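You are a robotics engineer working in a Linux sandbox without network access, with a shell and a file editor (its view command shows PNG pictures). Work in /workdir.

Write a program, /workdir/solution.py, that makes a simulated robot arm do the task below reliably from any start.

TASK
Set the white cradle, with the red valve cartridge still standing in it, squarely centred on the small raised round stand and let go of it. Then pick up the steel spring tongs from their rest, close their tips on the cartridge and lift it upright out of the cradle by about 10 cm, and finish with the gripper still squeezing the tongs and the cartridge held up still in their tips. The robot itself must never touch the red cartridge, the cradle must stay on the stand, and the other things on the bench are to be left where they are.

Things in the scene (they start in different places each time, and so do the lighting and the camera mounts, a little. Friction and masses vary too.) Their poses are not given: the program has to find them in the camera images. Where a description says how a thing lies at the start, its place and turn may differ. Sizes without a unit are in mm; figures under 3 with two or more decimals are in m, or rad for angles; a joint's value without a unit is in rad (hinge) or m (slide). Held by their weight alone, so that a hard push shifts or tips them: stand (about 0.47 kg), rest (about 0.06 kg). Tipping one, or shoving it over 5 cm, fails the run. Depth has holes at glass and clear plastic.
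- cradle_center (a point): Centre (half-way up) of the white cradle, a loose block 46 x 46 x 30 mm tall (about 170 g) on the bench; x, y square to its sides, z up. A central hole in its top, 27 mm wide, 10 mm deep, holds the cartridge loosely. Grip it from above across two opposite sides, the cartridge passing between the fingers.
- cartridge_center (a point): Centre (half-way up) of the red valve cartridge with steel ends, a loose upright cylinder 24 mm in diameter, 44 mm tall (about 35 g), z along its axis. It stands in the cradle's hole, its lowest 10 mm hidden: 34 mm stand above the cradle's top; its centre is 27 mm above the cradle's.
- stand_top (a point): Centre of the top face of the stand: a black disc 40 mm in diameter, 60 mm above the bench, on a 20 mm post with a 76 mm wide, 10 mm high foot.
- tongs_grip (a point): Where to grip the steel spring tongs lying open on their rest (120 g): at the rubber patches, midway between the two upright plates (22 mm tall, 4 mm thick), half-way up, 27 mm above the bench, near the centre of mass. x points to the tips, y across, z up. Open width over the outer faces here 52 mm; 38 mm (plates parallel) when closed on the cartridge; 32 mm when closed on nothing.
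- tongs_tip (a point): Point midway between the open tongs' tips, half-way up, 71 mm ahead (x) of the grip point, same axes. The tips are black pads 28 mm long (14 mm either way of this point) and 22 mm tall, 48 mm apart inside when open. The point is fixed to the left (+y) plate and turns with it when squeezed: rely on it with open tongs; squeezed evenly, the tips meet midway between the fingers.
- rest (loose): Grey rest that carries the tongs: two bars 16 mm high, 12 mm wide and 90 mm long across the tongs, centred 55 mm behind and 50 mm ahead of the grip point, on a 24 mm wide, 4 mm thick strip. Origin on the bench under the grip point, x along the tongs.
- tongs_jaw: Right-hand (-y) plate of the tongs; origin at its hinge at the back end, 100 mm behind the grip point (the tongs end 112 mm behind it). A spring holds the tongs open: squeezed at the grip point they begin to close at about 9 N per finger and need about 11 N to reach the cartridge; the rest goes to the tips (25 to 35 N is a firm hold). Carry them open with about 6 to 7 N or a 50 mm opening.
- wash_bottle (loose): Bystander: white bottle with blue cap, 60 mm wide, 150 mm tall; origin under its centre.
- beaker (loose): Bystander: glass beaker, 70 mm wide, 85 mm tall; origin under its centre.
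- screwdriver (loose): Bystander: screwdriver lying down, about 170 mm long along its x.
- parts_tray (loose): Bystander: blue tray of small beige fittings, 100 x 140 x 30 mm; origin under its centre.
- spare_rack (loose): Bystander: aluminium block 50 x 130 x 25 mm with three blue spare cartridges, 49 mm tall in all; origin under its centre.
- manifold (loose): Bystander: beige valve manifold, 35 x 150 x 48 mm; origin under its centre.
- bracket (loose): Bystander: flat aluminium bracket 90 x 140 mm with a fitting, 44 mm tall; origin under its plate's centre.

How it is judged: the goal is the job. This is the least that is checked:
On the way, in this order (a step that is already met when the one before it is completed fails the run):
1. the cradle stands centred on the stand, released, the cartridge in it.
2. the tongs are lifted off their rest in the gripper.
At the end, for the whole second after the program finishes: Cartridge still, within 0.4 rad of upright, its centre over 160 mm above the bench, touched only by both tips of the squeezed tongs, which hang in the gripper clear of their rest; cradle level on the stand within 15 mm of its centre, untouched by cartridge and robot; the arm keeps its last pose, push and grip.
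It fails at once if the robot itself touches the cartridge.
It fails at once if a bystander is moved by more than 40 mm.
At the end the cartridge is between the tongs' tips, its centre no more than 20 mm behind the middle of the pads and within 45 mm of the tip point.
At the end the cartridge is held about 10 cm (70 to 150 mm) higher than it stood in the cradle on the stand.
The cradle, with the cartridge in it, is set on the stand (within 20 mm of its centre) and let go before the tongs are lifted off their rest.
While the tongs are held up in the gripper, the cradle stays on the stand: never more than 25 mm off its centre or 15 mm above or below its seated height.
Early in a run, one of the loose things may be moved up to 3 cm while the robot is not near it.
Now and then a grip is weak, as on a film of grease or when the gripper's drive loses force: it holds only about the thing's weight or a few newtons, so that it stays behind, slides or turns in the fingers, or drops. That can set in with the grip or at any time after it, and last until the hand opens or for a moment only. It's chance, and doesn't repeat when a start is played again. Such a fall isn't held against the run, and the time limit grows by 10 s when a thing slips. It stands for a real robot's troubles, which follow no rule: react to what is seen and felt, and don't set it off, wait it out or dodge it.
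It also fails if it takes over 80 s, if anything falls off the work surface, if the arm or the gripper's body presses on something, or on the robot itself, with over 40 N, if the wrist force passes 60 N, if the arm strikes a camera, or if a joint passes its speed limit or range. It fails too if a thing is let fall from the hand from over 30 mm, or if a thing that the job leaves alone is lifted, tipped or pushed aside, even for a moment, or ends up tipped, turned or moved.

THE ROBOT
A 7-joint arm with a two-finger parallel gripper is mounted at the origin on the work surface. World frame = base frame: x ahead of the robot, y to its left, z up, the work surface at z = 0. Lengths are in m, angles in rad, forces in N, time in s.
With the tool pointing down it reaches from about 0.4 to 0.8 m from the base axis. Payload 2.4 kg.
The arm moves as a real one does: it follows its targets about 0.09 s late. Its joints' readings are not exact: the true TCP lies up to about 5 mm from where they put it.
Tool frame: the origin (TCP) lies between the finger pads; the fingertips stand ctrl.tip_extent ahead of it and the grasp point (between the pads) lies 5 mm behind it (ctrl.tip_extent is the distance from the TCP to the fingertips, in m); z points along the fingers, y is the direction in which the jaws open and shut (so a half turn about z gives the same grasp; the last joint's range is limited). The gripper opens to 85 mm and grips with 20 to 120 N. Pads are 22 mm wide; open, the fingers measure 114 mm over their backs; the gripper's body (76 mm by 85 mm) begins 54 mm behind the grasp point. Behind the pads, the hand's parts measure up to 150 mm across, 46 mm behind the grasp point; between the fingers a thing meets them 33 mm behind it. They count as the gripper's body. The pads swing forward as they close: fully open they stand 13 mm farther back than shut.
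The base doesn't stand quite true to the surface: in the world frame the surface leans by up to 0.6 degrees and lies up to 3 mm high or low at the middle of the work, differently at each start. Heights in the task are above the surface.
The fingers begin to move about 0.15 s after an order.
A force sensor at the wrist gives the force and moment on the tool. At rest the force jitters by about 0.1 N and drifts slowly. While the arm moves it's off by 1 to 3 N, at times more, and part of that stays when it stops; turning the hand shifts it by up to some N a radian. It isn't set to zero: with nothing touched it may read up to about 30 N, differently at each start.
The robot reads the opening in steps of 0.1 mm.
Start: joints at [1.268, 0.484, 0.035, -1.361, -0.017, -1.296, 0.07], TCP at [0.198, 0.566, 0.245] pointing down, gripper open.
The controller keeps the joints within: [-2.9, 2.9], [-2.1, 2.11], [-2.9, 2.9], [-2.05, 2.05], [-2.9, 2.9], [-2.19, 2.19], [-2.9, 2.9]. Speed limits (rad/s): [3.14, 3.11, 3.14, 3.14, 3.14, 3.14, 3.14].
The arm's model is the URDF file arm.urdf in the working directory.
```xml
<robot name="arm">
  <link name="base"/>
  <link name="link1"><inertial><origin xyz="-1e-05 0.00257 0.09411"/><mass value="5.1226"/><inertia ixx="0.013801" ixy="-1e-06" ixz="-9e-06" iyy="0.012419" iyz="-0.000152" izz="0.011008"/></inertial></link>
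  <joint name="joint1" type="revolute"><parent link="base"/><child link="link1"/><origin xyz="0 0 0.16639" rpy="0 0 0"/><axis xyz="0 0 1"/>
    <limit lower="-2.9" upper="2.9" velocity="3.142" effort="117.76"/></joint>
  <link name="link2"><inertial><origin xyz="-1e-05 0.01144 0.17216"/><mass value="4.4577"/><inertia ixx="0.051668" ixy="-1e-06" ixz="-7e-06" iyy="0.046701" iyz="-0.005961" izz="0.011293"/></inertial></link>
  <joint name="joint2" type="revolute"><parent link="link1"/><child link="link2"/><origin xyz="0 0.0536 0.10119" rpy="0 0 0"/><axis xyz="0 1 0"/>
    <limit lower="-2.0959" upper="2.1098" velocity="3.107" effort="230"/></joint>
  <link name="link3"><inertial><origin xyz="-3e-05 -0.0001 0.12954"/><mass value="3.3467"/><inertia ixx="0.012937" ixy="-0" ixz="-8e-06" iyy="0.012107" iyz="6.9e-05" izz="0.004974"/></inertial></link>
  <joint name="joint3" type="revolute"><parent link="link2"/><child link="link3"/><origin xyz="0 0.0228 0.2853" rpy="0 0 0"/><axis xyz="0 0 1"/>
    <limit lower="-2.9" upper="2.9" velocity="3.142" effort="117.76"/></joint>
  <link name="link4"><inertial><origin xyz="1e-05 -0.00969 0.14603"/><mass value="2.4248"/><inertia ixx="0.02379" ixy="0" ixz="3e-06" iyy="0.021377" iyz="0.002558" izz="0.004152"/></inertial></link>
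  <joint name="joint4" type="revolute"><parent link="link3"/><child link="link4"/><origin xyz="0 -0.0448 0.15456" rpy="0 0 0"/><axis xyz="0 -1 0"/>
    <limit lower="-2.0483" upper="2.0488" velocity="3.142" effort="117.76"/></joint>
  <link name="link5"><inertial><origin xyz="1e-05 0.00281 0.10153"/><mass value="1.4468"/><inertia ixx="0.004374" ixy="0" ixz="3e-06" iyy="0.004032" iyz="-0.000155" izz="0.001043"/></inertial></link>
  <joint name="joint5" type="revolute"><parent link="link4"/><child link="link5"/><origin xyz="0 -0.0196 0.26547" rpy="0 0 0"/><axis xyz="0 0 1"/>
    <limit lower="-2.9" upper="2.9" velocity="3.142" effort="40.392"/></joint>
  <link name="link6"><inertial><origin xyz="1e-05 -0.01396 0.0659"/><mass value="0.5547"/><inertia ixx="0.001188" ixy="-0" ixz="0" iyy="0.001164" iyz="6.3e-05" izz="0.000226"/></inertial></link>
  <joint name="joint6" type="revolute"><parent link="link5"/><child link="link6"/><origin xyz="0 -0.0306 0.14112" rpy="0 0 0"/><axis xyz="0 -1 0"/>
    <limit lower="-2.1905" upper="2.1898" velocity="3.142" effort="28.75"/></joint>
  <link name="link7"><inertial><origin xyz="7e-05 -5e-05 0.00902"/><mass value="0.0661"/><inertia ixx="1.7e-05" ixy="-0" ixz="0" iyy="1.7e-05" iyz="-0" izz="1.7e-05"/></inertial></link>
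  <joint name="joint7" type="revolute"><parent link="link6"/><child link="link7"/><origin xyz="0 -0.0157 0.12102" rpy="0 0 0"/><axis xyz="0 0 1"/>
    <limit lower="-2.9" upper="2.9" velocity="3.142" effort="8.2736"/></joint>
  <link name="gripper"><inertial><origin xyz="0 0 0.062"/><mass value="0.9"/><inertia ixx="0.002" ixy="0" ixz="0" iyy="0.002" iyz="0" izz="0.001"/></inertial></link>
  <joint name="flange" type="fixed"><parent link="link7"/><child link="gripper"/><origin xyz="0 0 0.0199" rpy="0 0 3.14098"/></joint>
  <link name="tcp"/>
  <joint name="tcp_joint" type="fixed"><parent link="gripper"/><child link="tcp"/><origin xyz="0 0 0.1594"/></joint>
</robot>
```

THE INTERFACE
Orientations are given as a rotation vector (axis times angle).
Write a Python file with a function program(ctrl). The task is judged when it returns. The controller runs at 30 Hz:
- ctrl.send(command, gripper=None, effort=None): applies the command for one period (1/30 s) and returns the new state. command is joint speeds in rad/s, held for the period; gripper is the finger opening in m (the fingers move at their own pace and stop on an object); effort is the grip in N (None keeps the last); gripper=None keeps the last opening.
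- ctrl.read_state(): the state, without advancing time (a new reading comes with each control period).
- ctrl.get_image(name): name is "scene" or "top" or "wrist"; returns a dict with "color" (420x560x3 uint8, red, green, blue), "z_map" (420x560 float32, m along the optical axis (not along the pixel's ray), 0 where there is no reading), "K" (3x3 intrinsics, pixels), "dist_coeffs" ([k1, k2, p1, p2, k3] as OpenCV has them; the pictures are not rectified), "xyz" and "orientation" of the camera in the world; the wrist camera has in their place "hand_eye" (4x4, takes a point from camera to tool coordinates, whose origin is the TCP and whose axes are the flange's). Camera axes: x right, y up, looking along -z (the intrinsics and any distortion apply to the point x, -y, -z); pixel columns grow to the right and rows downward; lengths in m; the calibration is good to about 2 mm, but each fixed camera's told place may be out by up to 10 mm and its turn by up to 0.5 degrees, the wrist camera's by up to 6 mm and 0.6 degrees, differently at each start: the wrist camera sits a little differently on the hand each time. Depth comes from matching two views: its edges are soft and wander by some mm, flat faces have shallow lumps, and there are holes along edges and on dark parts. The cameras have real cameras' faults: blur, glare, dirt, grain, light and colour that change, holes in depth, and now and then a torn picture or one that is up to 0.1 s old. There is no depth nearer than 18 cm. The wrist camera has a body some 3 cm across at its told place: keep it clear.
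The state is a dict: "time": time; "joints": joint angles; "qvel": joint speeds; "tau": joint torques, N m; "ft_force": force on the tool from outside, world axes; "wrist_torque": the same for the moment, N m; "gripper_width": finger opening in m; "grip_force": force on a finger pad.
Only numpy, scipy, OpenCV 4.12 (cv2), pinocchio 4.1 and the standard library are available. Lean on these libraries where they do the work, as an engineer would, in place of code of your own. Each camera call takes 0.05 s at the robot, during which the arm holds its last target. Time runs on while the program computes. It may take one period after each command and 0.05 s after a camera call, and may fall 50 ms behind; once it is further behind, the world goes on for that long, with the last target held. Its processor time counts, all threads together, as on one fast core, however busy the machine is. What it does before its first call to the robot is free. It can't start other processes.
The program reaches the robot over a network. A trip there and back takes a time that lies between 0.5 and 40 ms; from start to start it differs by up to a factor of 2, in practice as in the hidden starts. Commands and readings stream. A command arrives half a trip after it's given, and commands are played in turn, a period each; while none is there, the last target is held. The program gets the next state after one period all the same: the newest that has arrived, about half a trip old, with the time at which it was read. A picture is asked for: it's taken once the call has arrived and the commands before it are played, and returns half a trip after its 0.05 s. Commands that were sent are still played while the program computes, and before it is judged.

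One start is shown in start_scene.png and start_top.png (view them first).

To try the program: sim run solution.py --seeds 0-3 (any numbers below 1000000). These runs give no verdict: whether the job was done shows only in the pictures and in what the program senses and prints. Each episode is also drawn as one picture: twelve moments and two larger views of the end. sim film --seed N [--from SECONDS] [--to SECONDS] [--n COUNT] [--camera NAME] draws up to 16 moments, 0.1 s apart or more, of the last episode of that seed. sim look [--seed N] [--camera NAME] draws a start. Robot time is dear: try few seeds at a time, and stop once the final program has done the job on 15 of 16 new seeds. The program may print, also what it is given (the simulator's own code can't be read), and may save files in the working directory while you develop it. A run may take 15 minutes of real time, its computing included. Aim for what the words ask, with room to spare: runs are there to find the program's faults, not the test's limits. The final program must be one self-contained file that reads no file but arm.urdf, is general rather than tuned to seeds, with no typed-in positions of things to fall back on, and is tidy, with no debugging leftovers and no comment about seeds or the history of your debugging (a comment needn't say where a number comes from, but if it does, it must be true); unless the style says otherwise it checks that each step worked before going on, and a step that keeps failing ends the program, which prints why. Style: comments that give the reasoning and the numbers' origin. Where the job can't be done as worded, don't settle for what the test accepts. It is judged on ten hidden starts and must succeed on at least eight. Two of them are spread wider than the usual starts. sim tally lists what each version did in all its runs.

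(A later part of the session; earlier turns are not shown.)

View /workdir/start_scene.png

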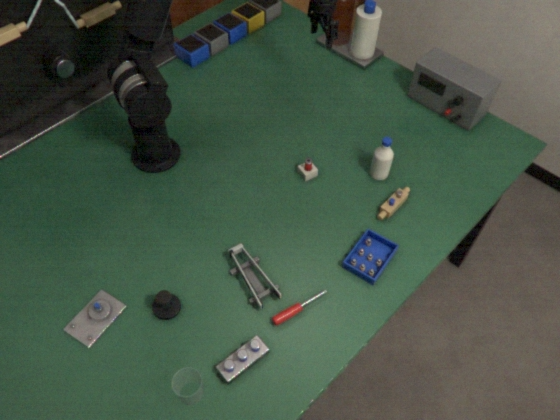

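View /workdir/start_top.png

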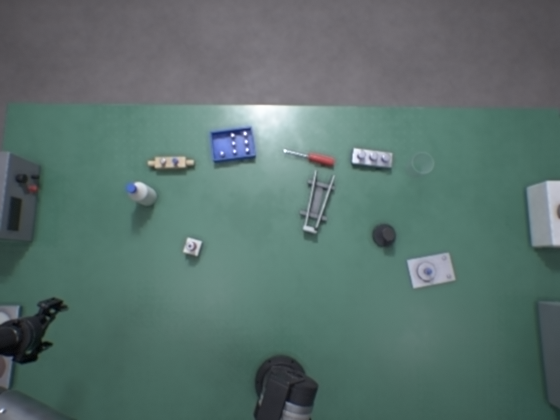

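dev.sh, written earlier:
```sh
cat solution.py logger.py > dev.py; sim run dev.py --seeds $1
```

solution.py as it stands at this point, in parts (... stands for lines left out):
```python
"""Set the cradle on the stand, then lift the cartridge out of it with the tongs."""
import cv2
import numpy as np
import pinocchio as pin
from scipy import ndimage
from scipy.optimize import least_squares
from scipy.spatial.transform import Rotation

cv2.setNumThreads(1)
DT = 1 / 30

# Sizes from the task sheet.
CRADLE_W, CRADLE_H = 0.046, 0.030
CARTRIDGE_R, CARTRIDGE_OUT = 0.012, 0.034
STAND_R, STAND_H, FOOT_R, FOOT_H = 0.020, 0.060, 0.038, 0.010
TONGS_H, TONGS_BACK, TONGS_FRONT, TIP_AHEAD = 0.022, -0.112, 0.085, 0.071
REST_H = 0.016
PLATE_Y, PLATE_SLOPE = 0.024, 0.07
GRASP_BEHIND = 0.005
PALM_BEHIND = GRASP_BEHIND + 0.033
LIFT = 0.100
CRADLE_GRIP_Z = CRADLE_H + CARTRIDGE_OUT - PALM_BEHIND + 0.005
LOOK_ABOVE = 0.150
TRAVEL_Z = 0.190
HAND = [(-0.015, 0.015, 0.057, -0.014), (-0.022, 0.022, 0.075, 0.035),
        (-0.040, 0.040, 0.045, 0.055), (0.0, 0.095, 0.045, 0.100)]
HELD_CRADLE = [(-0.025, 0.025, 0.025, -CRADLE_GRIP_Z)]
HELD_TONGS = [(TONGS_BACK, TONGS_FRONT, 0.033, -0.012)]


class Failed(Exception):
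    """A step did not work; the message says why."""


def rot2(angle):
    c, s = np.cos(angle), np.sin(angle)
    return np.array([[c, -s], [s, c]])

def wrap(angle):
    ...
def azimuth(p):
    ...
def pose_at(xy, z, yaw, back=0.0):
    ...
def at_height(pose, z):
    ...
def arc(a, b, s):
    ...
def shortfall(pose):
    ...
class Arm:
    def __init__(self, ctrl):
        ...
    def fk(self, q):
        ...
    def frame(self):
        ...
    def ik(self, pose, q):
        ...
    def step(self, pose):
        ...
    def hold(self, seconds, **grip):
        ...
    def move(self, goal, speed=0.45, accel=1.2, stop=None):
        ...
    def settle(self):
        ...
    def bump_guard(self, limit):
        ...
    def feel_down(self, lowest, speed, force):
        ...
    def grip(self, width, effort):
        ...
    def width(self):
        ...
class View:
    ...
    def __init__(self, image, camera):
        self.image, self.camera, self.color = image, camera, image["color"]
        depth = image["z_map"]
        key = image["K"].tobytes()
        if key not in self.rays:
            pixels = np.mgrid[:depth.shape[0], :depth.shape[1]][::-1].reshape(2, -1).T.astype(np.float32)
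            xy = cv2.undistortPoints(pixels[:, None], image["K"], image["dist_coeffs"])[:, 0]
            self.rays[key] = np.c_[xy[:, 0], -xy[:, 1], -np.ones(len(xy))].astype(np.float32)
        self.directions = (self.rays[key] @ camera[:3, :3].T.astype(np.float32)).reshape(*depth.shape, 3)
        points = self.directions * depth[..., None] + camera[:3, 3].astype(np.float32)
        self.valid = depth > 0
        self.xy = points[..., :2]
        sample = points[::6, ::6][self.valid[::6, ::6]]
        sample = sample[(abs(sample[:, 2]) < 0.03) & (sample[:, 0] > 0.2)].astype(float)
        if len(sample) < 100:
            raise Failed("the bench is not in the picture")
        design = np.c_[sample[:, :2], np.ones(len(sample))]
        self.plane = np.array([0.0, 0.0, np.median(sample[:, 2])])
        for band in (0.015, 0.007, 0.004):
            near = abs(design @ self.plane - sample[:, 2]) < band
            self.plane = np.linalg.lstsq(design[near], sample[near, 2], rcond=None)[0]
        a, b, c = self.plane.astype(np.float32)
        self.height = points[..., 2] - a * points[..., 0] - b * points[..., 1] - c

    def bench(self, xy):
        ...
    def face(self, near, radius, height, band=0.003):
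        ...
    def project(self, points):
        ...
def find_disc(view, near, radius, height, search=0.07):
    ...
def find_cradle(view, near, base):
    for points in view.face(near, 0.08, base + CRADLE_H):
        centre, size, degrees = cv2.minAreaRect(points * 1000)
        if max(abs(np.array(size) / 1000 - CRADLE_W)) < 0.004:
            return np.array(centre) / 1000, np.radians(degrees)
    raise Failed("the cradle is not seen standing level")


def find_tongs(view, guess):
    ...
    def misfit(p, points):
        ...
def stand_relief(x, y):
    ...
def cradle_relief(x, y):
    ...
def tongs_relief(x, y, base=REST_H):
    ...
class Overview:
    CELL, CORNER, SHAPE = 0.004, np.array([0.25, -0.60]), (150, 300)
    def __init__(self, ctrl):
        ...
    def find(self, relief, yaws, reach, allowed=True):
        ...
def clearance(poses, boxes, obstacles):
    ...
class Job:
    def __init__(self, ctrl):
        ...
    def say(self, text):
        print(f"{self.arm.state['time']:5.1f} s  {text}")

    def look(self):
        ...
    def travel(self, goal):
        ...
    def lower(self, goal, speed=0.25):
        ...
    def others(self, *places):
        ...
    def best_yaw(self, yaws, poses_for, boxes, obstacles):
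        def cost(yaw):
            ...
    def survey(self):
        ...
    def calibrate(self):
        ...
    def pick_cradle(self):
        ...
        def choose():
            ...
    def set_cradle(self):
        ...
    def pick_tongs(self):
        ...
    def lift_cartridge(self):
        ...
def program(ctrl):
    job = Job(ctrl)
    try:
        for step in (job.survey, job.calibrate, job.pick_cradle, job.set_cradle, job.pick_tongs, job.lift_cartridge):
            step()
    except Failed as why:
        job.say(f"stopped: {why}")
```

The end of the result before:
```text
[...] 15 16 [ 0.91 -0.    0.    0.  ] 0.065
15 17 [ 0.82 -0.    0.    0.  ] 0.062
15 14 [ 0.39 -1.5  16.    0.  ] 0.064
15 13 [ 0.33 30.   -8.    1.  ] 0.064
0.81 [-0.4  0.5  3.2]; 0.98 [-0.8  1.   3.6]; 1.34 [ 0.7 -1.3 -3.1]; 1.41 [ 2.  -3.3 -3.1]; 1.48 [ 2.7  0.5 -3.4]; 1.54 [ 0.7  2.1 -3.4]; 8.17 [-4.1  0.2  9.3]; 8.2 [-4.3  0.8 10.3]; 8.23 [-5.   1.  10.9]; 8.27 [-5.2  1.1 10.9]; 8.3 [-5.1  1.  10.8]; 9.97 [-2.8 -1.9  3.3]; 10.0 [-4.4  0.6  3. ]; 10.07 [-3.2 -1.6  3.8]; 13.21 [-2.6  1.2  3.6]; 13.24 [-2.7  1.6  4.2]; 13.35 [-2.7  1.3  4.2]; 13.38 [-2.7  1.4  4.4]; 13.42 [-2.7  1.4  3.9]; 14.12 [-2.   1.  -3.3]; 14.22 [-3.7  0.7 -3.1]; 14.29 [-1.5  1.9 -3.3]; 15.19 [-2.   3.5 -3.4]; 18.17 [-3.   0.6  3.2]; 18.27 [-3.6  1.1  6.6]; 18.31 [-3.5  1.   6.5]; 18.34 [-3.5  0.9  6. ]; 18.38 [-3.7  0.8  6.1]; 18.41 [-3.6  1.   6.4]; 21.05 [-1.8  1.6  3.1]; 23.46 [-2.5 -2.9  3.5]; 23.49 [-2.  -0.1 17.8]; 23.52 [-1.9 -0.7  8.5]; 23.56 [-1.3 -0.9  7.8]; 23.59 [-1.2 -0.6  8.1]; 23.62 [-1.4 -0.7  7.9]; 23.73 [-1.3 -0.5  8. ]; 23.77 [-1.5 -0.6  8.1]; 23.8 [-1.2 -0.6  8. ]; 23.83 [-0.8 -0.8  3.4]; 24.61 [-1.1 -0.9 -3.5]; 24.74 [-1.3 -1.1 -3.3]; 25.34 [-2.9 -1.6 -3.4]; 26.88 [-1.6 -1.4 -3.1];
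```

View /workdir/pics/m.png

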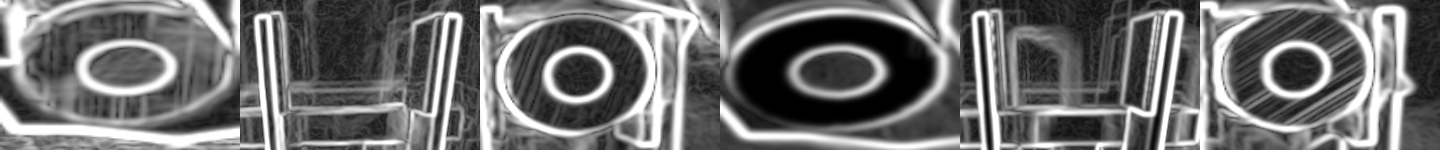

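```bash
cd /workdir; cat > solution.py <<'E'
"""Set the cradle on the stand, then lift the cartridge out of it with the tongs.

The top camera gives the rough layout; every grip is aimed with the wrist camera.
That camera's told place may be 6 mm out, more than the cradle grip can bear, so it is
first calibrated on the stand: sideways by turning the hand, in height by touch.
Each grip is watched (opening, grip force, wrist picture); a thing that slips is put
down or found again, and gripped anew.

A pose is (x, y, z, yaw) of the TCP with the tool pointing down; yaw is the heading of
the tool's x axis, the side on which the wrist camera sits. Units: m, rad, N, s.
"""
import cv2
import numpy as np
import pinocchio as pin
from scipy import ndimage
from scipy.optimize import least_squares
from scipy.spatial.transform import Rotation

cv2.setNumThreads(1)  # the time of all threads counts, so more of them gain nothing

# Sizes from the task sheet.
DT = 1 / 30
CRADLE_W, CRADLE_H = 0.046, 0.030
CARTRIDGE_R, CARTRIDGE_OUT = 0.012, 0.034
STAND_R, STAND_H, FOOT_R, FOOT_H = 0.020, 0.060, 0.038, 0.010
TONGS_H, TONGS_BACK, TONGS_FRONT, TIP_AHEAD, REST_H = 0.022, -0.112, 0.085, 0.071, 0.016
GRASP_BEHIND = 0.005
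PALM_BEHIND = GRASP_BEHIND + 0.033
BOTTLE_H, BEAKER_H = 0.150, 0.085
LIFT = 0.100
# A plate's centre line is at |y| = PLATE_Y + PLATE_SLOPE * x: the open tongs are 52 mm wide
# over 4 mm plates at the grip point and 38 mm wide at the hinge, 100 mm behind it.
PLATE_Y, PLATE_SLOPE = 0.024, 0.07

# TCP above the cradle's underside: the palm clears the cartridge by 5 mm, which leaves
# the pads about 10 mm of the cradle's sides.
CRADLE_GRIP_Z = CRADLE_H + CARTRIDGE_OUT - PALM_BEHIND + 0.005
# The tips' middle above the cradle's top: 7 mm clear of it, all of the pads on the cartridge.
TIPS_ABOVE = 0.018
# Faces are measured from the same distance as in the calibration, so that the
# calibration also takes up the error in the camera's turn.
LOOK_ABOVE = 0.150
TRAVEL_Z = BOTTLE_H + 0.040  # the fingertips pass 26 mm over the tallest thing

OPEN = 0.072  # 10 mm to spare on either side of the tongs, 13 mm for the cradle
CRADLE_SHUT = 0.041  # if the cradle slips out, the fingers stop well short of the cartridge
TONGS_CARRY = 0.049  # just into the spring: about 9 N, the tips still 43 mm apart
TONGS_SHUT = 0.028  # less than the 32 mm of empty tongs, so the effort sets the squeeze
GRIP_FORCE = 32.0  # "25 to 35 N is a firm hold" on the tongs; ample for the 2 N cradle

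# Boxes around the hand and its load, in tool axes: back, front, half width, underside above the TCP.
HAND = [(-0.015, 0.015, 0.052, -0.014),  # fingers, at the OPEN width
        (-0.022, 0.022, 0.075, 0.035),  # knuckles
        (-0.040, 0.040, 0.045, 0.055),  # body
        (0.000, 0.095, 0.045, 0.100)]  # camera
WITH_CRADLE = HAND + [(-0.025, 0.025, 0.025, -CRADLE_GRIP_Z)]
WITH_TONGS = HAND + [(TONGS_BACK, TONGS_FRONT, 0.033, -0.012)]

TRIES = 4


class Failed(Exception):
    """A step did not work; the message says why."""


# ---------------------------------------------------------------- geometry

def rot2(angle):
    c, s = np.cos(angle), np.sin(angle)
    return np.array([[c, -s], [s, c]])


def azimuth(p):
    return np.arctan2(p[1], p[0])


def distance(a, b):
    """Horizontal distance; a may hold many points."""
    return np.hypot(a[..., 0] - b[0], a[..., 1] - b[1])


def pose_at(place, z, yaw, back=0.0):
    """The pose that has `place` lying `back` ahead of the TCP, with the last joint unwound."""
    xy = place[:2] - rot2(yaw) @ [back, 0.0]
    return np.array([*xy, z, azimuth(xy) + (yaw - azimuth(xy) + np.pi) % (2 * np.pi) - np.pi])


def at_height(pose, z):
    return np.array([pose[0], pose[1], z, pose[3]])


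def twist(pose):
    """Yaw away from straight outward: about the last joint's angle."""
    return pose[3] - azimuth(pose)


def arc(a, b, shares):
    """Poses between a and b on a path around the base; a straight one could come too near it."""
    first, last = (np.array([np.hypot(*p[:2]), azimuth(p), p[2], p[3]]) for p in (a, b))
    r, angle, z, yaw = (first + np.outer(shares, last - first)).T
    return np.c_[r * np.cos(angle), r * np.sin(angle), z, yaw]


def too_near(pose):
    """How far a pose lies inside the reach of an upright tool.

    From the URDF: the wrist is 0.300 above the TCP, the shoulder at 0.268, and the
    elbow's limit keeps them 0.45 apart (with 0.02 rad to spare).
    """
    rise = pose[2] + 0.300 - 0.268
    return max(0.0, np.sqrt(max(0.45 ** 2 - rise ** 2, 0.0)) - np.hypot(*pose[:2]))


def clearance(poses, boxes, obstacles):
    """Least gap between the boxes, at any of the poses, and the obstacle points (50 mm at most)."""
    gap = 0.05
    for pose in poses:
        near = obstacles[distance(obstacles, pose) < 0.17]
        x, y = ((near[:, :2] - pose[:2]) @ rot2(pose[3])).T
        for back, front, half, underside in boxes:
            apart = [np.maximum(back - x, x - front), abs(y) - half, pose[2] + underside - near[:, 2]]
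            gap = np.linalg.norm(np.maximum(apart, 0.0), axis=0).min(initial=gap)
    return gap


# ---------------------------------------------------------------- the arm

class Arm:
    """Cartesian moves and gripping on top of the joint-speed interface."""

    def __init__(self, ctrl):
        self.ctrl = ctrl
        self.model = pin.buildModelFromUrdf("arm.urdf")
        self.data = self.model.createData()
        self.tcp = self.model.getFrameId("tcp")
        self.state = ctrl.read_state()
        self.q = np.array(self.state["joints"])  # joint target: the sum of the speeds sent
        frame = self.fk(self.q)
        self.pose = np.r_[frame[:3, 3], azimuth(frame[:2, 0])]
        self.sag = np.zeros(3)  # at rest the TCP reads up to 1 mm from its target

    @property
    def width(self):
        return self.state["gripper_width"]

    @property
    def squeeze(self):
        return self.state["grip_force"]

    def fk(self, q):
        pin.framesForwardKinematics(self.model, self.data, q)
        return self.data.oMf[self.tcp].homogeneous.copy()

    def frame(self):
        """The tool's frame by the joint readings."""
        return self.fk(np.asarray(self.state["joints"]))

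    def ik(self, pose):
        """Joints for a pose near the last one. Too near the base, the tool leans in a little."""
        c, s = np.cos(pose[3]), np.sin(pose[3])
        lean = np.r_[rot2(azimuth(pose))[:, 1], 0.0] * too_near(pose) / 0.27
        rotation = pin.exp3(lean) @ np.array([[c, s, 0.0], [s, -c, 0.0], [0.0, 0.0, -1.0]])
        q = self.q.copy()
        for _ in range(3):
            jacobian = pin.computeFrameJacobian(self.model, self.data, q, self.tcp, pin.LOCAL_WORLD_ALIGNED)
            jacobian[:, 2] = 0.0  # the spare joint stays put, which keeps the elbow up
            now = self.fk(q)
            error = np.r_[pose[:3] - self.sag - now[:3, 3], pin.log3(rotation @ now[:3, :3].T)]
            q += jacobian.T @ np.linalg.solve(jacobian @ jacobian.T + 1e-6 * np.eye(6), error)
        inside = (q > self.model.lowerPositionLimit + 0.005) & (q < self.model.upperPositionLimit - 0.005)
        if not inside.all() or np.linalg.norm(error) > 0.002:
            raise Failed(f"the pose {pose.round(3)} is out of reach")
        return q

    def step(self, pose):
        speed = np.clip((self.ik(pose) - self.q) / DT, -2.6, 2.6)  # the limit is 3.1 rad/s
        self.state = self.ctrl.send(speed)
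        self.q, self.pose = self.q + speed * DT, pose

    def hold(self, seconds, **grip):
        """Stand still; returns the upward force on the tool, averaged over the last readings."""
        forces = []
        for _ in range(max(1, round(seconds / DT))):
            self.state = self.ctrl.send(np.zeros(7), **grip)
            forces.append(self.state["ft_force"][2])
        return np.mean(forces[-4:])

    def settle(self):
        """Wait out the arm's lag (0.09 s), the network and a picture's age (0.1 s)."""
        self.hold(0.3)
        self.sag = self.frame()[:3, 3] - self.fk(self.q)[:3, 3]

    def move(self, goal, speed=0.4, accel=1.2, stop=lambda: False):
        """Minimum-jerk move; returns False if `stop` ended it early.

        Over a length L in a time T such a move peaks at 1.875 L/T and 5.77 L/T^2.
        """
        start = self.pose
        length = np.linalg.norm(np.diff(arc(start, goal, np.linspace(0, 1, 9))[:, :3], axis=0), axis=1).sum()
        seconds = max(1.875 * length / speed, np.sqrt(5.77 * length / accel),
                      1.875 * abs(twist(goal) - twist(start)) / 2.2, 0.2)
        t = np.linspace(0, 1, int(np.ceil(seconds / DT)) + 1)[1:]
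        for pose in arc(start, goal, t ** 3 * (10 - 15 * t + 6 * t * t)):
            self.step(pose)
            if stop():
                return False
        return True

    def descend(self, z, speed=0.25, stop=lambda: False):
        """Go straight down; stops at 12 N, well above the sensor's error in motion."""
        zero = np.array(self.state["ft_force"])
        return self.move(at_height(self.pose, z), speed,
                         stop=lambda: stop() or np.linalg.norm(self.state["ft_force"] - zero) > 12.0)

    def feel_down(self, lowest):
        """Creep down until something pushes back; at 10 mm/s the lag adds only about 6 N."""
        zero = self.hold(0.2)
        while self.pose[2] > lowest:
            self.step(at_height(self.pose, max(lowest, self.pose[2] - 0.010 * DT)))
            # The sensor errs by some N in motion, so a touch must still be there at rest.
            if self.state["ft_force"][2] - zero > 3.5 and self.hold(0.2) - zero > 3.5:
                return True
        return self.hold(0.2) - zero > 3.5

    def fingers(self, width, effort=GRIP_FORCE):
        """Order an opening and wait until the fingers have stopped (they start 0.15 s late)."""
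        self.hold(0.3, gripper=width, effort=effort)
        widths = []
        while len(widths) < 4 or (np.ptp(widths[-4:]) > 0.00025 and len(widths) < 60):
            self.hold(DT)
            widths.append(self.width)


# ---------------------------------------------------------------- seeing

class View:
    """A depth picture as points in the world, with heights taken from the bench seen in it."""

    rays = {}

    def __init__(self, image, camera):
        depth, self.color, self.origin = image["z_map"], image["color"], camera[:3, 3].astype(np.float32)
        key = image["K"].tobytes()
        if key not in self.rays:
            pixels = np.mgrid[:depth.shape[0], :depth.shape[1]][::-1].reshape(2, -1).T.astype(np.float32)
            x, y = cv2.undistortPoints(pixels[:, None], image["K"], image["dist_coeffs"])[:, 0].T
            self.rays[key] = np.c_[x, -y, -np.ones_like(x)]
        self.directions = (self.rays[key] @ camera[:3, :3].T.astype(np.float32)).reshape(*depth.shape, 3)
        points = self.directions * depth[..., None] + self.origin
        self.valid, self.xy = depth > 0, points[..., :2]

        sample = points[::6, ::6][self.valid[::6, ::6]].astype(float)
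        sample = sample[abs(sample[:, 2]) < 0.03]
        if len(sample) < 100:
            raise Failed("the bench is not in the picture")
        design = np.c_[sample[:, :2], np.ones(len(sample))]
        self.plane = np.array([0.0, 0.0, np.median(sample[:, 2])])
        for band in (0.015, 0.007, 0.004):
            near = abs(design @ self.plane - sample[:, 2]) < band
            self.plane = np.linalg.lstsq(design[near], sample[near, 2], rcond=None)[0]
        a, b, c = self.plane.astype(np.float32)
        self.height = np.where(self.valid, points[..., 2] - a * points[..., 0] - b * points[..., 1] - c, 0)

    def bench(self, place):
        return self.plane @ [place[0], place[1], 1.0]

    def faces(self, near, radius, height):
        """The (x, y) points of the largest level faces at a height; small depth holes don't split one."""
        mask = self.valid & (abs(self.height - height) < 0.003) & (distance(self.xy, near) < radius)
        mask = cv2.morphologyEx(mask.astype(np.uint8), cv2.MORPH_OPEN, np.ones((3, 3), np.uint8))
        _, labels, stats, _ = cv2.connectedComponentsWithStats(cv2.dilate(mask, np.ones((5, 5), np.uint8)))
        areas = stats[1:, cv2.CC_STAT_AREA]
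        return [self.xy[(labels == i + 1) & (mask > 0)] for i in np.argsort(-areas)[:5] if areas[i] > 200]

    def solids(self, stride):
        """(x, y, height) of what stands on the bench, without stray pixels and the robot."""
        mask = (cv2.medianBlur(self.height, 5) > 0.008) & self.valid & (self.height < BOTTLE_H + 0.01)
        every = np.s_[::stride, ::stride]
        return np.dstack([self.xy[every], self.height[every]])[mask[every]]

    def glass(self):
        """Large depth holes, as points as high as the beaker."""
        holes = cv2.morphologyEx((~self.valid).astype(np.uint8), cv2.MORPH_OPEN, np.ones((7, 7), np.uint8))
        rays = self.directions[holes > 0]
        half_way_up = self.origin + rays * ((BEAKER_H / 2 - self.origin[2]) / rays[:, 2:])
        return half_way_up + [0.0, 0.0, BEAKER_H / 2]


# A shape gives a thing's height at points in its own axes, and which points to compare.

def stand_shape(x, y):
    r = np.hypot(x, y)
    return np.select([r < STAND_R, r < FOOT_R], [STAND_H, FOOT_H]), r < 0.055


def cradle_shape(x, y):
    r, block = np.hypot(x, y), np.maximum(abs(x), abs(y)) < CRADLE_W / 2
    return np.select([r < CARTRIDGE_R, block], [CRADLE_H + CARTRIDGE_OUT, CRADLE_H]), r < 0.05


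def tongs_shape(x, y, base=REST_H):
    plates = (x < TONGS_FRONT) & (abs(abs(y) - PLATE_Y - PLATE_SLOPE * x) < 0.004)
    steel = (x > TONGS_BACK) & (plates | (x < -0.098) & (abs(y) < 0.019))
    bars = (abs(y) < 0.045) & ((abs(x + 0.055) < 0.006) | (abs(x - 0.050) < 0.006))
    return np.select([steel, bars], [base + TONGS_H, base]), (x > -0.12) & (x < 0.095) & (abs(y) < 0.05)


def fallen_tongs_shape(x, y):
    return tongs_shape(x, y, 0.0)


class Relief:
    """A height map of a part of the bench, in which shapes are sought with no first guess."""

    CELL = 0.004

    def __init__(self, view, low, high):
        self.corner = np.asarray(low)
        size = tuple(np.rint((high - self.corner) / self.CELL).astype(int))
        cells = np.rint((view.xy - self.corner) / self.CELL).astype(int)
        keep = view.valid & (view.height > -0.03) & np.all((cells >= 0) & (cells < size), axis=2)
        order = np.argsort(view.height[keep])  # the highest point of a cell is written last
        index = tuple(cells[keep][order].T)
        height, grey = np.full(size, np.nan, np.float32), np.zeros(size, np.uint8)
        height[index], grey[index] = view.height[keep][order], view.color[keep][order].mean(1)
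        nearest = tuple(ndimage.distance_transform_edt(np.isnan(height), return_distances=False, return_indices=True))
        self.height, grey = height[nearest], grey[nearest]
        # Against the bench around it, so that it holds in any light.
        self.bright = cv2.blur(grey, (9, 9)) > cv2.medianBlur(grey, 41)

    def find(self, shape, yaws, reach, allowed=True):
        """Returns the misfit (0 is exact, 1 is bare bench) and (x, y, yaw) of the best match."""
        n = int(reach / self.CELL)
        grid = np.mgrid[-n:n + 1, -n:n + 1].transpose(1, 2, 0) * self.CELL
        misfits = []
        for yaw in yaws:
            model, window = (a.astype(np.float32) for a in shape(*(grid @ rot2(yaw)).transpose(2, 0, 1)))
            model = cv2.GaussianBlur(model, (0, 0), 0.8) * window  # depth edges are soft
            squares = cv2.filter2D(self.height ** 2, -1, window) - 2 * cv2.filter2D(self.height, -1, model)
            misfits.append(np.where(allowed, 1 + squares / (model ** 2).sum(), np.inf))
        k, i, j = np.unravel_index(np.argmin(misfits), np.shape(misfits))
        return misfits[k][i, j], np.array([*(self.corner + self.CELL * np.array([i, j])), yaws[k]])

    def find_tongs(self, shapes):
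        yaws = np.arange(-np.pi, np.pi, np.pi / 18)
        return min((self.find(shape, yaws, 0.132) for shape in shapes), key=lambda match: match[0])


def find_disc(view, near, search, radius, height, name):
    """Centre of a level disc. The circle is fitted to the convex hull, which holes hardly change."""
    for points in view.faces(near, search, height):
        hull = cv2.convexHull(points)
        rim = hull[:, 0].astype(float)
        fit = least_squares(lambda centre: distance(rim, centre) - radius, rim.mean(0), loss="soft_l1", f_scale=0.0005)
        if np.median(abs(fit.fun)) < 0.0015 and cv2.contourArea(hull) > 0.6 * np.pi * radius ** 2:
            return fit.x
    raise Failed(f"{name} is not seen")


def find_cradle(view, near):
    """(x, y, yaw, height of its underside) of the cradle, on the bench or on the stand."""
    for base in (0.0, STAND_H):
        for points in view.faces(near, 0.15, base + CRADLE_H):
            centre, size, degrees = cv2.minAreaRect(points * 1000)
            if abs(np.array(size) / 1000 - CRADLE_W).max() < 0.004:
                return np.array([*np.divide(centre, 1000), np.radians(degrees), base])
    raise Failed("the cradle is not seen standing level")


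def find_cartridge(view, cradle):
    return find_disc(view, cradle, 0.03, CARTRIDGE_R, cradle[3] + CRADLE_H + CARTRIDGE_OUT,
                     "the cartridge in the cradle")


def fit_tongs(view, guess):
    """(x, y, yaw, height of the upper edges, their tilt) at the tongs' grip point, from a near guess."""
    raised = view.valid & (view.height > REST_H + 0.002) & (distance(view.xy, guess) < 0.14)
    xy, height = view.xy[raised].astype(float), view.height[raised]
    place = np.array(guess[:3])

    def local(place):
        x, y = ((xy - place[:2]) @ rot2(place[2])).T
        return x, y, abs(y) - PLATE_Y - PLATE_SLOPE * x

    for band in (0.010, 0.005, 0.004):
        x, y, off = local(place)
        plates = (abs(off) < band) & (x > -0.085) & (x < 0.05)
        if min((plates & (y > 0)).sum(), (plates & (y < 0)).sum()) < 100:
            raise Failed("the tongs' plates are not seen")
        # A plane through the upper edges: points far under it lie on the plates' sides.
        design, upper = np.c_[np.ones(len(x)), x, y], plates
        for under in (0.003, 0.002, 0.0015):
            plane = np.linalg.lstsq(design[upper], height[upper], rcond=None)[0]
            upper = plates & (height - design @ plane > -under)
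        across = np.array([[*rot2(place[2])[:, 1], 0.0], [0.0, 0.0, 1.0]])
        fit = least_squares(lambda d: local(place + d @ across)[2][upper], [0.0, 0.0], loss="cauchy", f_scale=band / 2)
        place += fit.x @ across
        # The plates say little about the place along them; the two ends do.
        x, y, off = local(place)
        back, front = np.percentile(x[(off < 0.006) & (abs(height - design @ plane) < 0.003)], [0.2, 99.8])
        place[:2] += rot2(place[2])[:, 0] * (back + front - TONGS_BACK - TONGS_FRONT) / 2
    if abs(front - back - (TONGS_FRONT - TONGS_BACK)) > 0.010 or np.median(abs(fit.fun)) > 0.002:
        raise Failed("the tongs are not seen whole")
    return np.array([*place, plane[0], np.hypot(*plane[1:])])


class Mark:
    """How a held thing looked in the wrist picture when it was gripped.

    It is too near for depth, so its edges are matched in later pictures: it moves
    in the picture if it slides sideways, and looks smaller if it sinks or droops.
    """

    MARGIN = 40  # pixels searched on each side
    BORDER = 100  # added to the picture, as a mark may lie at its edge

    def __init__(self, image, mount, centre, half_size, gap=0.0):
        """The mark's centre is in tool axes; `gap` is the share of its width that shows only background."""
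        point = (centre - mount[:3, 3]) @ mount[:3, :3] * [1, -1, -1]
        self.depth, self.pixel = point[2], point[2] / image["K"][0, 0]
        u, v = np.rint((image["K"] @ point)[:2] / self.depth).astype(int) + self.BORDER
        w, h = np.rint(np.divide(half_size, self.pixel)).astype(int)
        self.patch = self.edges(image)[v - h:v + h + 1, u - w:u + w + 1]
        self.mask = np.tile(abs(np.arange(-w, w + 1)) >= gap * w, (2 * h + 1, 1)).astype(np.uint8)
        w, h = w + self.MARGIN, h + self.MARGIN
        self.window = np.s_[v - h:v + h + 1, u - w:u + w + 1]

    def edges(self, image):
        """Edge strength, compressed by roots so that changes of light count for little."""
        color = cv2.GaussianBlur(np.sqrt(image["color"].astype(np.float32)), (0, 0), 1.2)
        slope = np.maximum.reduce(cv2.split(np.hypot(cv2.Sobel(color, -1, 1, 0), cv2.Sobel(color, -1, 0, 1))))
        return cv2.copyMakeBorder(np.sqrt(slope), *[self.BORDER] * 4, cv2.BORDER_REFLECT)

    def slip(self, image):
        """How far the thing has moved in the hand; infinite if it isn't recognised."""
        window = self.edges(image)[self.window]
        matches = []
        for sunk in np.arange(-0.002, 0.021, 0.002):
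            scale = self.depth / (self.depth + sunk)
            patch, mask = (cv2.resize(a, None, fx=scale, fy=scale) for a in (self.patch, self.mask))
            scores = cv2.matchTemplate(window, patch, cv2.TM_CCOEFF_NORMED, mask=None if mask.all() else mask)
            _, score, _, at = cv2.minMaxLoc(np.nan_to_num(scores, posinf=0.0))
            shift = at[::-1] - np.subtract(window.shape, patch.shape) / 2
            matches.append((score, np.hypot(sunk, self.pixel * np.hypot(*shift))))
        score, moved = max(matches)
        print("mark", round(score, 2), round(moved * 1000, 1))
        return moved if score > 0.35 else np.inf


# ---------------------------------------------------------------- the job

class Job:
    SLIP = 0.004  # more than this is a slip; the matching works in steps of 2 mm

    def __init__(self, ctrl):
        self.ctrl, self.arm = ctrl, Arm(ctrl)
        self.camera_shift = np.zeros(3)  # the wrist camera's true place less its told one, in tool axes
        self.stand = self.cradle = self.tongs = None  # places, as last seen
        self.obstacles = np.zeros((0, 3))
        self.cartridge = None  # (x, y, z of the cradle's top) while it is known to be on the stand
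        self.tongs_home = None  # the pose at which the tongs lay level
        self.tongs_below = 0.0  # the middle of the held tongs below the TCP
        self.dropped = False  # the thing being fetched may be far from where it was last seen

    def say(self, text):
        print(f"{self.arm.state['time']:5.1f} s  {text}")

    def run(self):
        self.attempt(self.survey)
        self.attempt(self.calibrate)
        self.attempt(self.place_cradle)
        self.attempt(self.use_tongs)

    def attempt(self, step):
        for _ in range(TRIES):
            try:
                return step()
            except Failed as failure:
                why = failure
                self.say(f"{step.__name__}: {why}")
        raise Failed(f"{step.__name__} failed {TRIES} times; the last time: {why}")

    # ------------------------------------------------------------ looking and moving

    def mount(self, image):
        mount = np.array(image["hand_eye"])
        mount[:3, 3] += self.camera_shift
        return mount

    def measure(self, finder):
        """Apply a finder to wrist pictures until two agree, since a picture may be torn or old."""
        self.arm.settle()
        found, why = [], Failed("the pictures disagree")
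        for _ in range(5):
            image = self.ctrl.get_image("wrist")
            try:
                view = View(image, self.arm.frame() @ self.mount(image))
                new = finder(view)
            except Failed as failure:
                why = failure
                continue
            if any(distance(old, new) < 0.0015 for old in found):
                self.obstacles = np.r_[self.obstacles, view.solids(4)]  # things may have been moved
                return new, view
            found.append(new)
        raise why

    def marks(self, centre, half_size, gap=0.0):
        """Marks of the held thing from two pictures, in case one is torn."""
        images = [self.ctrl.get_image("wrist") for _ in range(2)]
        return [Mark(image, self.mount(image), np.array(centre), half_size, gap) for image in images]

    def slip(self, marks):
        """How far the held thing has moved in the hand; a slip must show in every picture."""
        self.arm.hold(0.2)
        least = np.inf
        for mark in marks:
            least = min(least, mark.slip(self.ctrl.get_image("wrist")))
            if least < self.SLIP:
                break
        return least

    def travel(self, goal, stop=lambda: False, speed=0.7):
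        """Go up and then over everything to above the goal."""
        arm = self.arm
        if arm.pose[2] < TRAVEL_Z - 0.001 and not arm.move(at_height(arm.pose, TRAVEL_Z), stop=stop):
            return False
        return arm.move(at_height(goal, max(goal[2], TRAVEL_Z)), speed, stop=stop)

    def reach_down(self, goal):
        """Bring the empty hand down to a pose, with a stop just above it to take out the sag."""
        self.arm.move(at_height(goal, self.arm.pose[2]))
        for z in (goal[2] + 0.012, goal[2]):
            self.arm.hold(0.1)
            if not self.arm.descend(z):
                self.arm.move(at_height(goal, TRAVEL_Z))
                raise Failed("the hand bumped into something on the way down")
            if z > goal[2]:
                self.arm.settle()

    def let_go(self):
        self.arm.fingers(OPEN)
        self.arm.move(at_height(self.arm.pose, max(self.arm.pose[2], TRAVEL_Z)))

    def obstacles_but(self, place):
        """All but the stand or cradle at a place; 48 mm takes in the foot and the top camera's error."""
        return self.obstacles[distance(self.obstacles, place) > 0.048]

    def best_yaw(self, yaws, poses_for, boxes, obstacles):
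        """The yaw with the most room, up to 35 mm, that is within reach; then the least turn."""
        def cost(yaw):
            poses = poses_for(yaw)
            strain = max(too_near(p) + max(0.0, np.hypot(*p[:2]) - 0.77) + (abs(twist(p)) > 2.6) for p in poses)
            turn = abs(twist(poses[0]) - twist(self.arm.pose))
            return 2 * strain - min(clearance(poses, boxes, obstacles), 0.035) + 0.003 * turn
        return min(yaws, key=cost)

    def yaws_at_stand(self):
        return azimuth(self.stand) + np.linspace(-2.4, 2.4, 25)

    # ------------------------------------------------------------ getting ready

    def survey(self):
        """Rough places of the three things and of all obstacles, from the top camera."""
        image = self.ctrl.get_image("top")
        camera = np.eye(4)
        camera[:3, :3], camera[:3, 3] = Rotation.from_rotvec(image["orientation"]).as_matrix(), image["xyz"]
        view = View(image, camera)
        relief = Relief(view, [0.22, -0.60], [0.85, 0.60])  # the arm's reach in front of the base
        matches = {"stand": relief.find(stand_shape, [0.0], 0.056, ~relief.bright),
                   "cradle": relief.find(cradle_shape, np.arange(6) * np.pi / 12, 0.052, relief.bright),
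                   "tongs": relief.find_tongs([tongs_shape])}
        print({k: (round(float(m), 2), p.round(3).tolist()) for k, (m, p) in matches.items()})
        for name, (misfit, _) in matches.items():
            if misfit > (0.6 if name == "tongs" else 0.35):  # the tongs' thin plates blur the most
                raise Failed(f"the top camera does not show the {name}")
        self.stand, self.cradle, self.tongs = (place for _, place in matches.values())
        self.obstacles = np.r_[view.solids(1), view.glass()]

    def calibrate(self):
        """Find the wrist camera's true place on the hand, with the stand as the target."""
        arm = self.arm
        self.camera_shift[:] = 0.0
        # An error in the camera's place turns with the hand and the stand doesn't, so two yaws
        # tell them apart. A third view shows whether the stand was moved in between.
        design, seen = np.zeros((0, 4)), np.zeros(0)
        for turn in (1.1, 0.0, -1.1, 0.0, 1.1, 0.0):
            self.travel(pose_at(self.stand, STAND_H + LOOK_ABOVE, azimuth(self.stand) + turn))
            self.stand, view = self.measure(lambda v: find_disc(v, self.stand, 0.08, STAND_R, STAND_H, "the stand"))
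            design = np.r_[design[-4:], np.c_[np.eye(2), -arm.frame()[:2, :2]]]
            seen = np.r_[seen[-4:], self.stand]
            solution = np.linalg.lstsq(design, seen, rcond=None)[0]
            print("resid", abs(design @ solution - seen).max().round(4))
            if len(seen) == 6 and abs(design @ solution - seen).max() < 0.0008:
                break
        else:
            raise Failed("the views of the stand disagree")
        self.stand, self.camera_shift[:2] = solution[:2], solution[2:]

        # Height: touch the stand's top with the shut fingertips, 12 mm being twice the told error.
        touch_z = view.bench(self.stand) + STAND_H + self.ctrl.tip_extent
        yaw = self.best_yaw(self.yaws_at_stand(), lambda a: [pose_at(self.stand, touch_z, a)],
                            HAND, self.obstacles_but(self.stand))
        arm.hold(DT, gripper=0.0, effort=20.0)
        arm.move(pose_at(self.stand, arm.pose[2], yaw))
        clear = arm.descend(touch_z + 0.012)
        arm.fingers(0.0, 20.0)
        felt = clear and arm.feel_down(touch_z - 0.012)
        self.camera_shift[2] = touch_z - arm.frame()[2, 3]
        arm.move(at_height(arm.pose, TRAVEL_Z))
        arm.hold(DT, gripper=OPEN)
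        if not felt or abs(self.camera_shift[2]) > 0.010:
            raise Failed("the stand's top was not felt where it was seen")
        self.say(f"the wrist camera sits {(1000 * self.camera_shift).round(1)} mm from its told place")

    # ------------------------------------------------------------ the cradle

    def place_cradle(self):
        cradle, view = self.look_at_cradle()
        if not self.seated(cradle, view, 0.004):
            marks, grip = self.pick_cradle(cradle, view)
            self.set_cradle(marks, grip)
            if not self.seated(*self.look_at_cradle(STAND_H), 0.004):
                raise Failed("the cradle is not centred on the stand")

    def cradle_yaw(self, cradle, base):
        return self.best_yaw(cradle[2] + np.arange(4) * np.pi / 2, lambda a: [pose_at(cradle, base + CRADLE_GRIP_Z, a)],
                             HAND, self.obstacles_but(cradle))

    def look_at_cradle(self, base=0.0):
        """Measure the cradle from above; if it isn't where it was expected, again from above it."""
        for _ in range(3):
            expected = self.cradle
            # 20 mm back, the fingers' shadow in the depth picture stays off it.
            self.travel(pose_at(expected, base + CRADLE_H + LOOK_ABOVE + 0.1 * self.dropped,
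                                self.cradle_yaw(expected, base), 0.02))
            self.cradle, view = self.measure(lambda v: find_cradle(v, expected))
            good = distance(self.cradle, expected) < 0.025 and self.cradle[3] == base and not self.dropped
            base, self.dropped = self.cradle[3], False
            if good:
                break
        return self.cradle, view

    def seated(self, cradle, view, tolerance):
        """Whether the cradle is centred on the stand; if so, the cartridge's place is noted."""
        cartridge = find_cartridge(view, cradle)
        off = distance(cradle, self.stand)
        if cradle[3] != STAND_H or off > tolerance:
            return False
        self.cartridge = np.r_[cartridge, view.bench(cradle) + STAND_H + CRADLE_H]
        self.say(f"the cradle stands {1000 * off:.1f} mm from the stand's centre, the cartridge in it")
        return True

    def cradle_gone(self):
        return self.arm.width < CRADLE_SHUT + 0.002

    def pick_cradle(self, cradle, view):
        """Grip the cradle and raise it 6 mm, less than the pads overlap it, to see that it comes along."""
        arm = self.arm
        grip = pose_at(cradle, view.bench(cradle) + cradle[3] + CRADLE_GRIP_Z, self.cradle_yaw(cradle, cradle[3]))
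        self.reach_down(grip)
        arm.fingers(CRADLE_SHUT)
        if abs(arm.width - CRADLE_W) < 0.003 and arm.squeeze > GRIP_FORCE / 2:
            marks = self.marks([0.0, 0.0, CRADLE_GRIP_Z - CRADLE_H - CARTRIDGE_OUT], [0.013, 0.013])
            arm.move(at_height(grip, grip[2] + 0.006))
            if self.slip(marks) < self.SLIP and arm.squeeze > GRIP_FORCE / 2:
                if cradle[3] == 0.0:
                    self.obstacles = self.obstacles_but(cradle)
                return marks, grip
            arm.descend(grip[2])
        self.let_go()
        raise Failed("the grip on the cradle does not hold")

    def carry_cradle(self, goal):
        if not self.arm.move(goal, 0.3, stop=self.cradle_gone):
            self.cradle, self.dropped = np.r_[self.arm.frame()[:2, 3], self.arm.pose[3]], True
            self.let_go()
            raise Failed("the cradle slipped out of the fingers")

    def set_cradle(self, marks, grip):
        arm, others = self.arm, self.obstacles_but(self.stand)
        # The underside passes 16 mm over the stand, more than the cradle can slide in the pads.
        # Should it fall from there, the cartridge is well below the moving fingers.
        z = STAND_H + CRADLE_GRIP_Z + 0.016
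        # The stand may have been moved, so it is measured again from 75 mm short of it, where
        # its foot shows above the held cradle (its top is too near for depth).
        yaw = self.best_yaw(self.yaws_at_stand(),
                            lambda a: [pose_at(self.stand, z, a, 0.075), pose_at(self.stand, z - 0.016, a)],
                            WITH_CRADLE, others)
        short = pose_at(self.stand, z, yaw, 0.075)
        for high in np.arange(z, TRAVEL_Z + 0.02, 0.015):
            if clearance(arc(at_height(grip, high), at_height(short, high), np.linspace(0, 1, 25)),
                         WITH_CRADLE, others) > 0.015:
                break
        for goal in (at_height(grip, high), at_height(short, high), short)[:2 if high == z else 3]:
            self.carry_cradle(goal)
        try:
            self.stand, view = self.measure(lambda v: find_disc(v, self.stand, 0.09, FOOT_R, FOOT_H, "the stand"))
        except Failed:
            for goal in (at_height(short, high), at_height(grip, high), at_height(grip, grip[2] + 0.012)):
                self.carry_cradle(goal)
            self.put_down_cradle(grip[2])
            raise
        seat = pose_at(self.stand, view.bench(self.stand) + STAND_H + CRADLE_GRIP_Z, yaw)
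        slid = min(marks[0].slip(self.ctrl.get_image("wrist")), 0.011)
        self.carry_cradle(at_height(seat, seat[2] + 0.014))
        self.cradle = np.r_[self.stand, yaw]
        arm.descend(seat[2] + 0.003 + slid)
        self.put_down_cradle(seat[2])

    def put_down_cradle(self, z):
        """Never more than 1.5 mm below z: in a weak grip the palm would sink onto the cartridge unfelt."""
        felt = self.arm.feel_down(z - 0.0015)
        print("felt", felt, self.arm.frame()[2, 3] - z)
        self.let_go()

    # ------------------------------------------------------------ the tongs

    def use_tongs(self):
        if self.cartridge is None and not self.seated(*self.look_at_cradle(STAND_H), 0.010):
            self.place_cradle()
        marks = self.pick_tongs()
        self.lift_cartridge(marks)

    def look_at_tongs(self):
        """Measure the tongs; if they aren't where they were expected, search from higher up."""
        for _ in range(3):
            expected = self.tongs
            if self.dropped:
                self.travel(pose_at(expected, 0.35, self.arm.pose[3], -0.02))
                self.tongs, _ = self.measure(lambda v: Relief(v, expected[:2] - 0.24, expected[:2] + 0.24)
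                                             .find_tongs([tongs_shape, fallen_tongs_shape])[1])
                self.dropped = False
                continue
            # 15 mm back, the hinge end shows between the open fingers.
            self.arm.hold(DT, gripper=0.085)
            self.travel(pose_at(expected, REST_H + TONGS_H + LOOK_ABOVE, expected[2], 0.015))
            try:
                self.tongs, view = self.measure(lambda v: fit_tongs(v, expected))
                return self.tongs, view
            except Failed as failure:
                print("tongs:", failure)
                self.dropped = True
        raise Failed("the tongs are not seen lying free")

    def tongs_gone(self):
        """The spring presses with 9 N on the fingers as long as the tongs are between them."""
        return self.arm.squeeze < 0.5 and self.arm.width < TONGS_CARRY + 0.001

    def pick_tongs(self):
        """Grip the tongs without closing them and raise them 10 mm to see that they come along."""
        arm = self.arm
        tongs, view = self.look_at_tongs()
        middle = tongs[3] - TONGS_H / 2
        z = max(middle - GRASP_BEHIND, self.ctrl.tip_extent + 0.001)  # fallen tongs: fingertips off the bench
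        grip = pose_at(tongs, view.bench(tongs) + z, tongs[2])
        self.tongs_below = z - middle
        level = tongs[4] < 0.05
        print("tongs", tongs.round(4))
        if level or self.tongs_home is None:
            self.tongs_home = grip
        arm.hold(DT, gripper=OPEN)
        self.reach_down(grip)
        arm.fingers(TONGS_CARRY)
        if abs(arm.width - TONGS_CARRY) < 0.0015 and arm.squeeze > 6.0:
            marks = self.marks([0.068, 0.0, self.tongs_below - TONGS_H / 2], [0.034, 0.021], gap=0.45)
            arm.move(at_height(grip, grip[2] + 0.010))
            if self.slip(marks) < self.SLIP and arm.squeeze > 6.0:
                if level:
                    return marks
                self.give_up_tongs("the tongs lay tilted and must be laid level first")
            arm.descend(grip[2])
        self.let_go()
        raise Failed("the grip on the tongs does not hold")

    def give_up_tongs(self, why):
        """Lay the tongs back where they lay level, if they are still in the hand, and fail the try."""
        arm = self.arm
        if not self.tongs_gone():
            arm.fingers(TONGS_CARRY)
        if not self.tongs_gone() and self.travel(self.tongs_home, self.tongs_gone, 0.5):
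            # They may hang lower than they did, so the last 30 mm are slow.
            if arm.descend(self.tongs_home[2] + 0.03):
                arm.descend(self.tongs_home[2], 0.04)
            self.tongs = self.tongs_home[[0, 1, 3]]
        else:
            self.tongs, self.dropped = np.r_[arm.frame()[:2, 3], arm.pose[3]], True
            why = "the tongs slipped out of the fingers"
        self.let_go()
        raise Failed(why)

    def pinching(self):
        """The tongs measure 38 mm on the cartridge and 32 mm on nothing."""
        return abs(self.arm.width - 0.038) < 0.0025 and self.arm.squeeze > GRIP_FORCE / 2

    def lift_cartridge(self, marks):
        arm, cartridge = self.arm, self.cartridge
        z = cartridge[2] + TIPS_ABOVE + self.tongs_below
        yaw = self.best_yaw(self.yaws_at_stand(), lambda a: [pose_at(cartridge, z, a, TIP_AHEAD)],
                            WITH_TONGS, self.obstacles_but(self.stand))
        pinch = pose_at(cartridge, z, yaw, TIP_AHEAD)
        arrived = self.travel(pinch, self.tongs_gone, 0.5)
        self.cartridge = None  # whatever goes wrong from here on may have disturbed it
        if not arrived or self.slip(marks) > self.SLIP or arm.squeeze < 6.0:
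            self.give_up_tongs("the tongs slipped in the fingers")
        if not arm.descend(z, stop=self.tongs_gone) or self.slip(marks) > self.SLIP:
            self.give_up_tongs("the tips did not get down around the cartridge")
        arm.fingers(TONGS_SHUT)
        if not self.pinching():
            self.give_up_tongs("the tips do not hold the cartridge")

        # The first 7 mm leave the cartridge in its 10 mm hole, so it can still be let go.
        top = self.tongs_below + TIPS_ABOVE - CARTRIDGE_OUT
        marks = self.marks([TIP_AHEAD, 0.0, top], [0.019, 0.015])
        arm.move(at_height(pinch, z + 0.007))
        if self.slip(marks) < self.SLIP and self.pinching():
            arm.move(at_height(pinch, z + LIFT), 0.2, stop=lambda: not self.pinching())
            slid = self.slip(marks)
            if self.SLIP <= slid < 0.02 and self.pinching():
                # A droop of 20 mm at the tips is under 0.3 rad. If it has stopped, make up the height.
                marks = self.marks([TIP_AHEAD, 0.0, top + slid], [0.019, 0.015])
                arm.move(at_height(pinch, z + LIFT + slid), 0.05)
                slid = self.slip(marks)
            if slid < self.SLIP and self.pinching():
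                self.say(f"done: the cartridge is held up, the tongs squeezed with {arm.squeeze:.0f} N")
                return
        if self.pinching() and arm.descend(z + 0.03):
            arm.descend(z, 0.04)
        self.give_up_tongs("the cartridge did not stay put in the tips")


def program(ctrl):
    job = Job(ctrl)
    try:
        job.run()
    except Failed as why:
        job.say(f"stopped: {why}")
E
sh dev.sh 3-6
```

```text
seed 3: ran (34.39 s, 0.47 s of it while the program computed)
  peaks (forces smoothed over 0.04 s; joint_speed as a share of its limit): {'wrist_N': 10.09, 'joint_speed': 0.64}
  printed:
    {'stand': (0.11, [0.572, -0.22, 0.0]), 'cradle': (0.09, [0.472, 0.132, 1.309]), 'tongs': (0.3, [0.624, 0.008, 0.175])}
    resid 0.0
    resid 0.0
    resid 0.0005
     10.5 s  the wrist camera sits [ 0.3 -1.2  2.3] mm from its told place
    mark 0.99 0.0
    mark 0.77 0.0
    felt True 0.00024809421809650345
     22.4 s  the cradle stands 2.1 mm from the stand's centre, the cartridge in it
    tongs [0.6218 0.0165 0.1448 0.0371 0.0104]
    mark 0.89 0.3
    mark 0.68 0.3
    mark 0.69 0.0
    mark 0.94 0.0
    mark 0.87 0.0
     33.0 s  done: the cartridge is held up, the tongs squeezed with 34 N
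    data/r_81138.pkl
seed 4: ran (33.12 s, 0.33 s of it while the program computed)
  peaks (forces smoothed over 0.04 s; joint_speed as a share of its limit): {'wrist_N': 13.75, 'joint_speed': 0.64}
  printed:
    {'stand': (0.07, [0.484, -0.128, 0.0]), 'cradle': (0.12, [0.452, 0.22, 1.047]), 'tongs': (0.34, [0.512, 0.08, -0.0])}
    resid 0.0
    resid 0.0
    resid 0.0003
      9.4 s  the wrist camera sits [-0.  -1.2 -5. ] mm from its told place
    mark 0.98 0.0
    mark 0.8 2.0
    felt True 0.00034750029254078385
     21.3 s  the cradle stands 1.3 mm from the stand's centre, the cartridge in it
    tongs [0.5199 0.0782 0.0457 0.0375 0.0145]
    mark 0.91 0.3
    mark 0.61 0.0
    mark 0.67 0.0
    mark 0.96 0.0
    mark 0.85 0.0
     31.7 s  done: the cartridge is held up, the tongs squeezed with 36 N
    data/r_64069.pkl
seed 5: ran (36.63 s, 0.34 s of it while the program computed)
  peaks (forces smoothed over 0.04 s; joint_speed as a share of its limit): {'wrist_N': 11.54, 'joint_speed': 0.64}
  printed:
    {'stand': (0.14, [0.544, -0.276, 0.0]), 'cradle': (0.11, [0.46, 0.272, 1.309]), 'tongs': (0.42, [0.592, -0.076, -0.0])}
    resid 0.0
    resid 0.0
    resid 0.0082
    resid 0.0001
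     11.5 s  the wrist camera sits [-3.4 -2.5 -3.1] mm from its told place
    mark 0.98 0.0
    mark 0.65 0.0
    felt True 1.5490058095771198e-05
     24.9 s  the cradle stands 1.1 mm from the stand's centre, the cartridge in it
    tongs [ 0.5947 -0.0756 -0.0706  0.0374  0.0138]
    mark 0.93 0.0
    mark 0.75 0.0
    mark 0.75 0.0
    mark 0.92 0.0
    mark 0.83 0.3
     35.3 s  done: the cartridge is held up, the tongs squeezed with 35 N
    data/r_73292.pkl
seed 6: ran (35.28 s, 0.38 s of it while the program computed)
  peaks (forces smoothed over 0.04 s; joint_speed as a share of its limit): {'wrist_N': 12.02, 'joint_speed': 0.64}
  printed:
    {'stand': (0.08, [0.536, -0.144, 0.0]), 'cradle': (0.06, [0.476, 0.068, 0.262]), 'tongs': (0.35, [0.472, 0.256, 0.175])}
    resid 0.0
    resid 0.0
    resid 0.006
    resid 0.0004
     11.8 s  the wrist camera sits [ 1.5 -2.8  4.1] mm from its told place
    mark 0.96 0.0
    mark 0.46 3.2
    felt True 0.004191115912150364
     22.6 s  the cradle stands 1.3 mm from the stand's centre, the cartridge in it
    tongs [0.475  0.2566 0.1417 0.0372 0.0072]
    mark 0.91 0.0
    mark 0.63 0.0
    mark 0.73 0.0
    mark 0.95 0.0
    mark 0.87 0.0
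     33.9 s  done: the cartridge is held up, the tongs squeezed with 35 N
    data/r_32278.pkl
seed 3 drawn, picture: /workdir/pics/film_10_3.png
seed 4 drawn, picture: /workdir/pics/film_10_4.png
seed 5 drawn, picture: /workdir/pics/film_10_5.png
seed 6 drawn, picture: /workdir/pics/film_10_6.png
4 run
```

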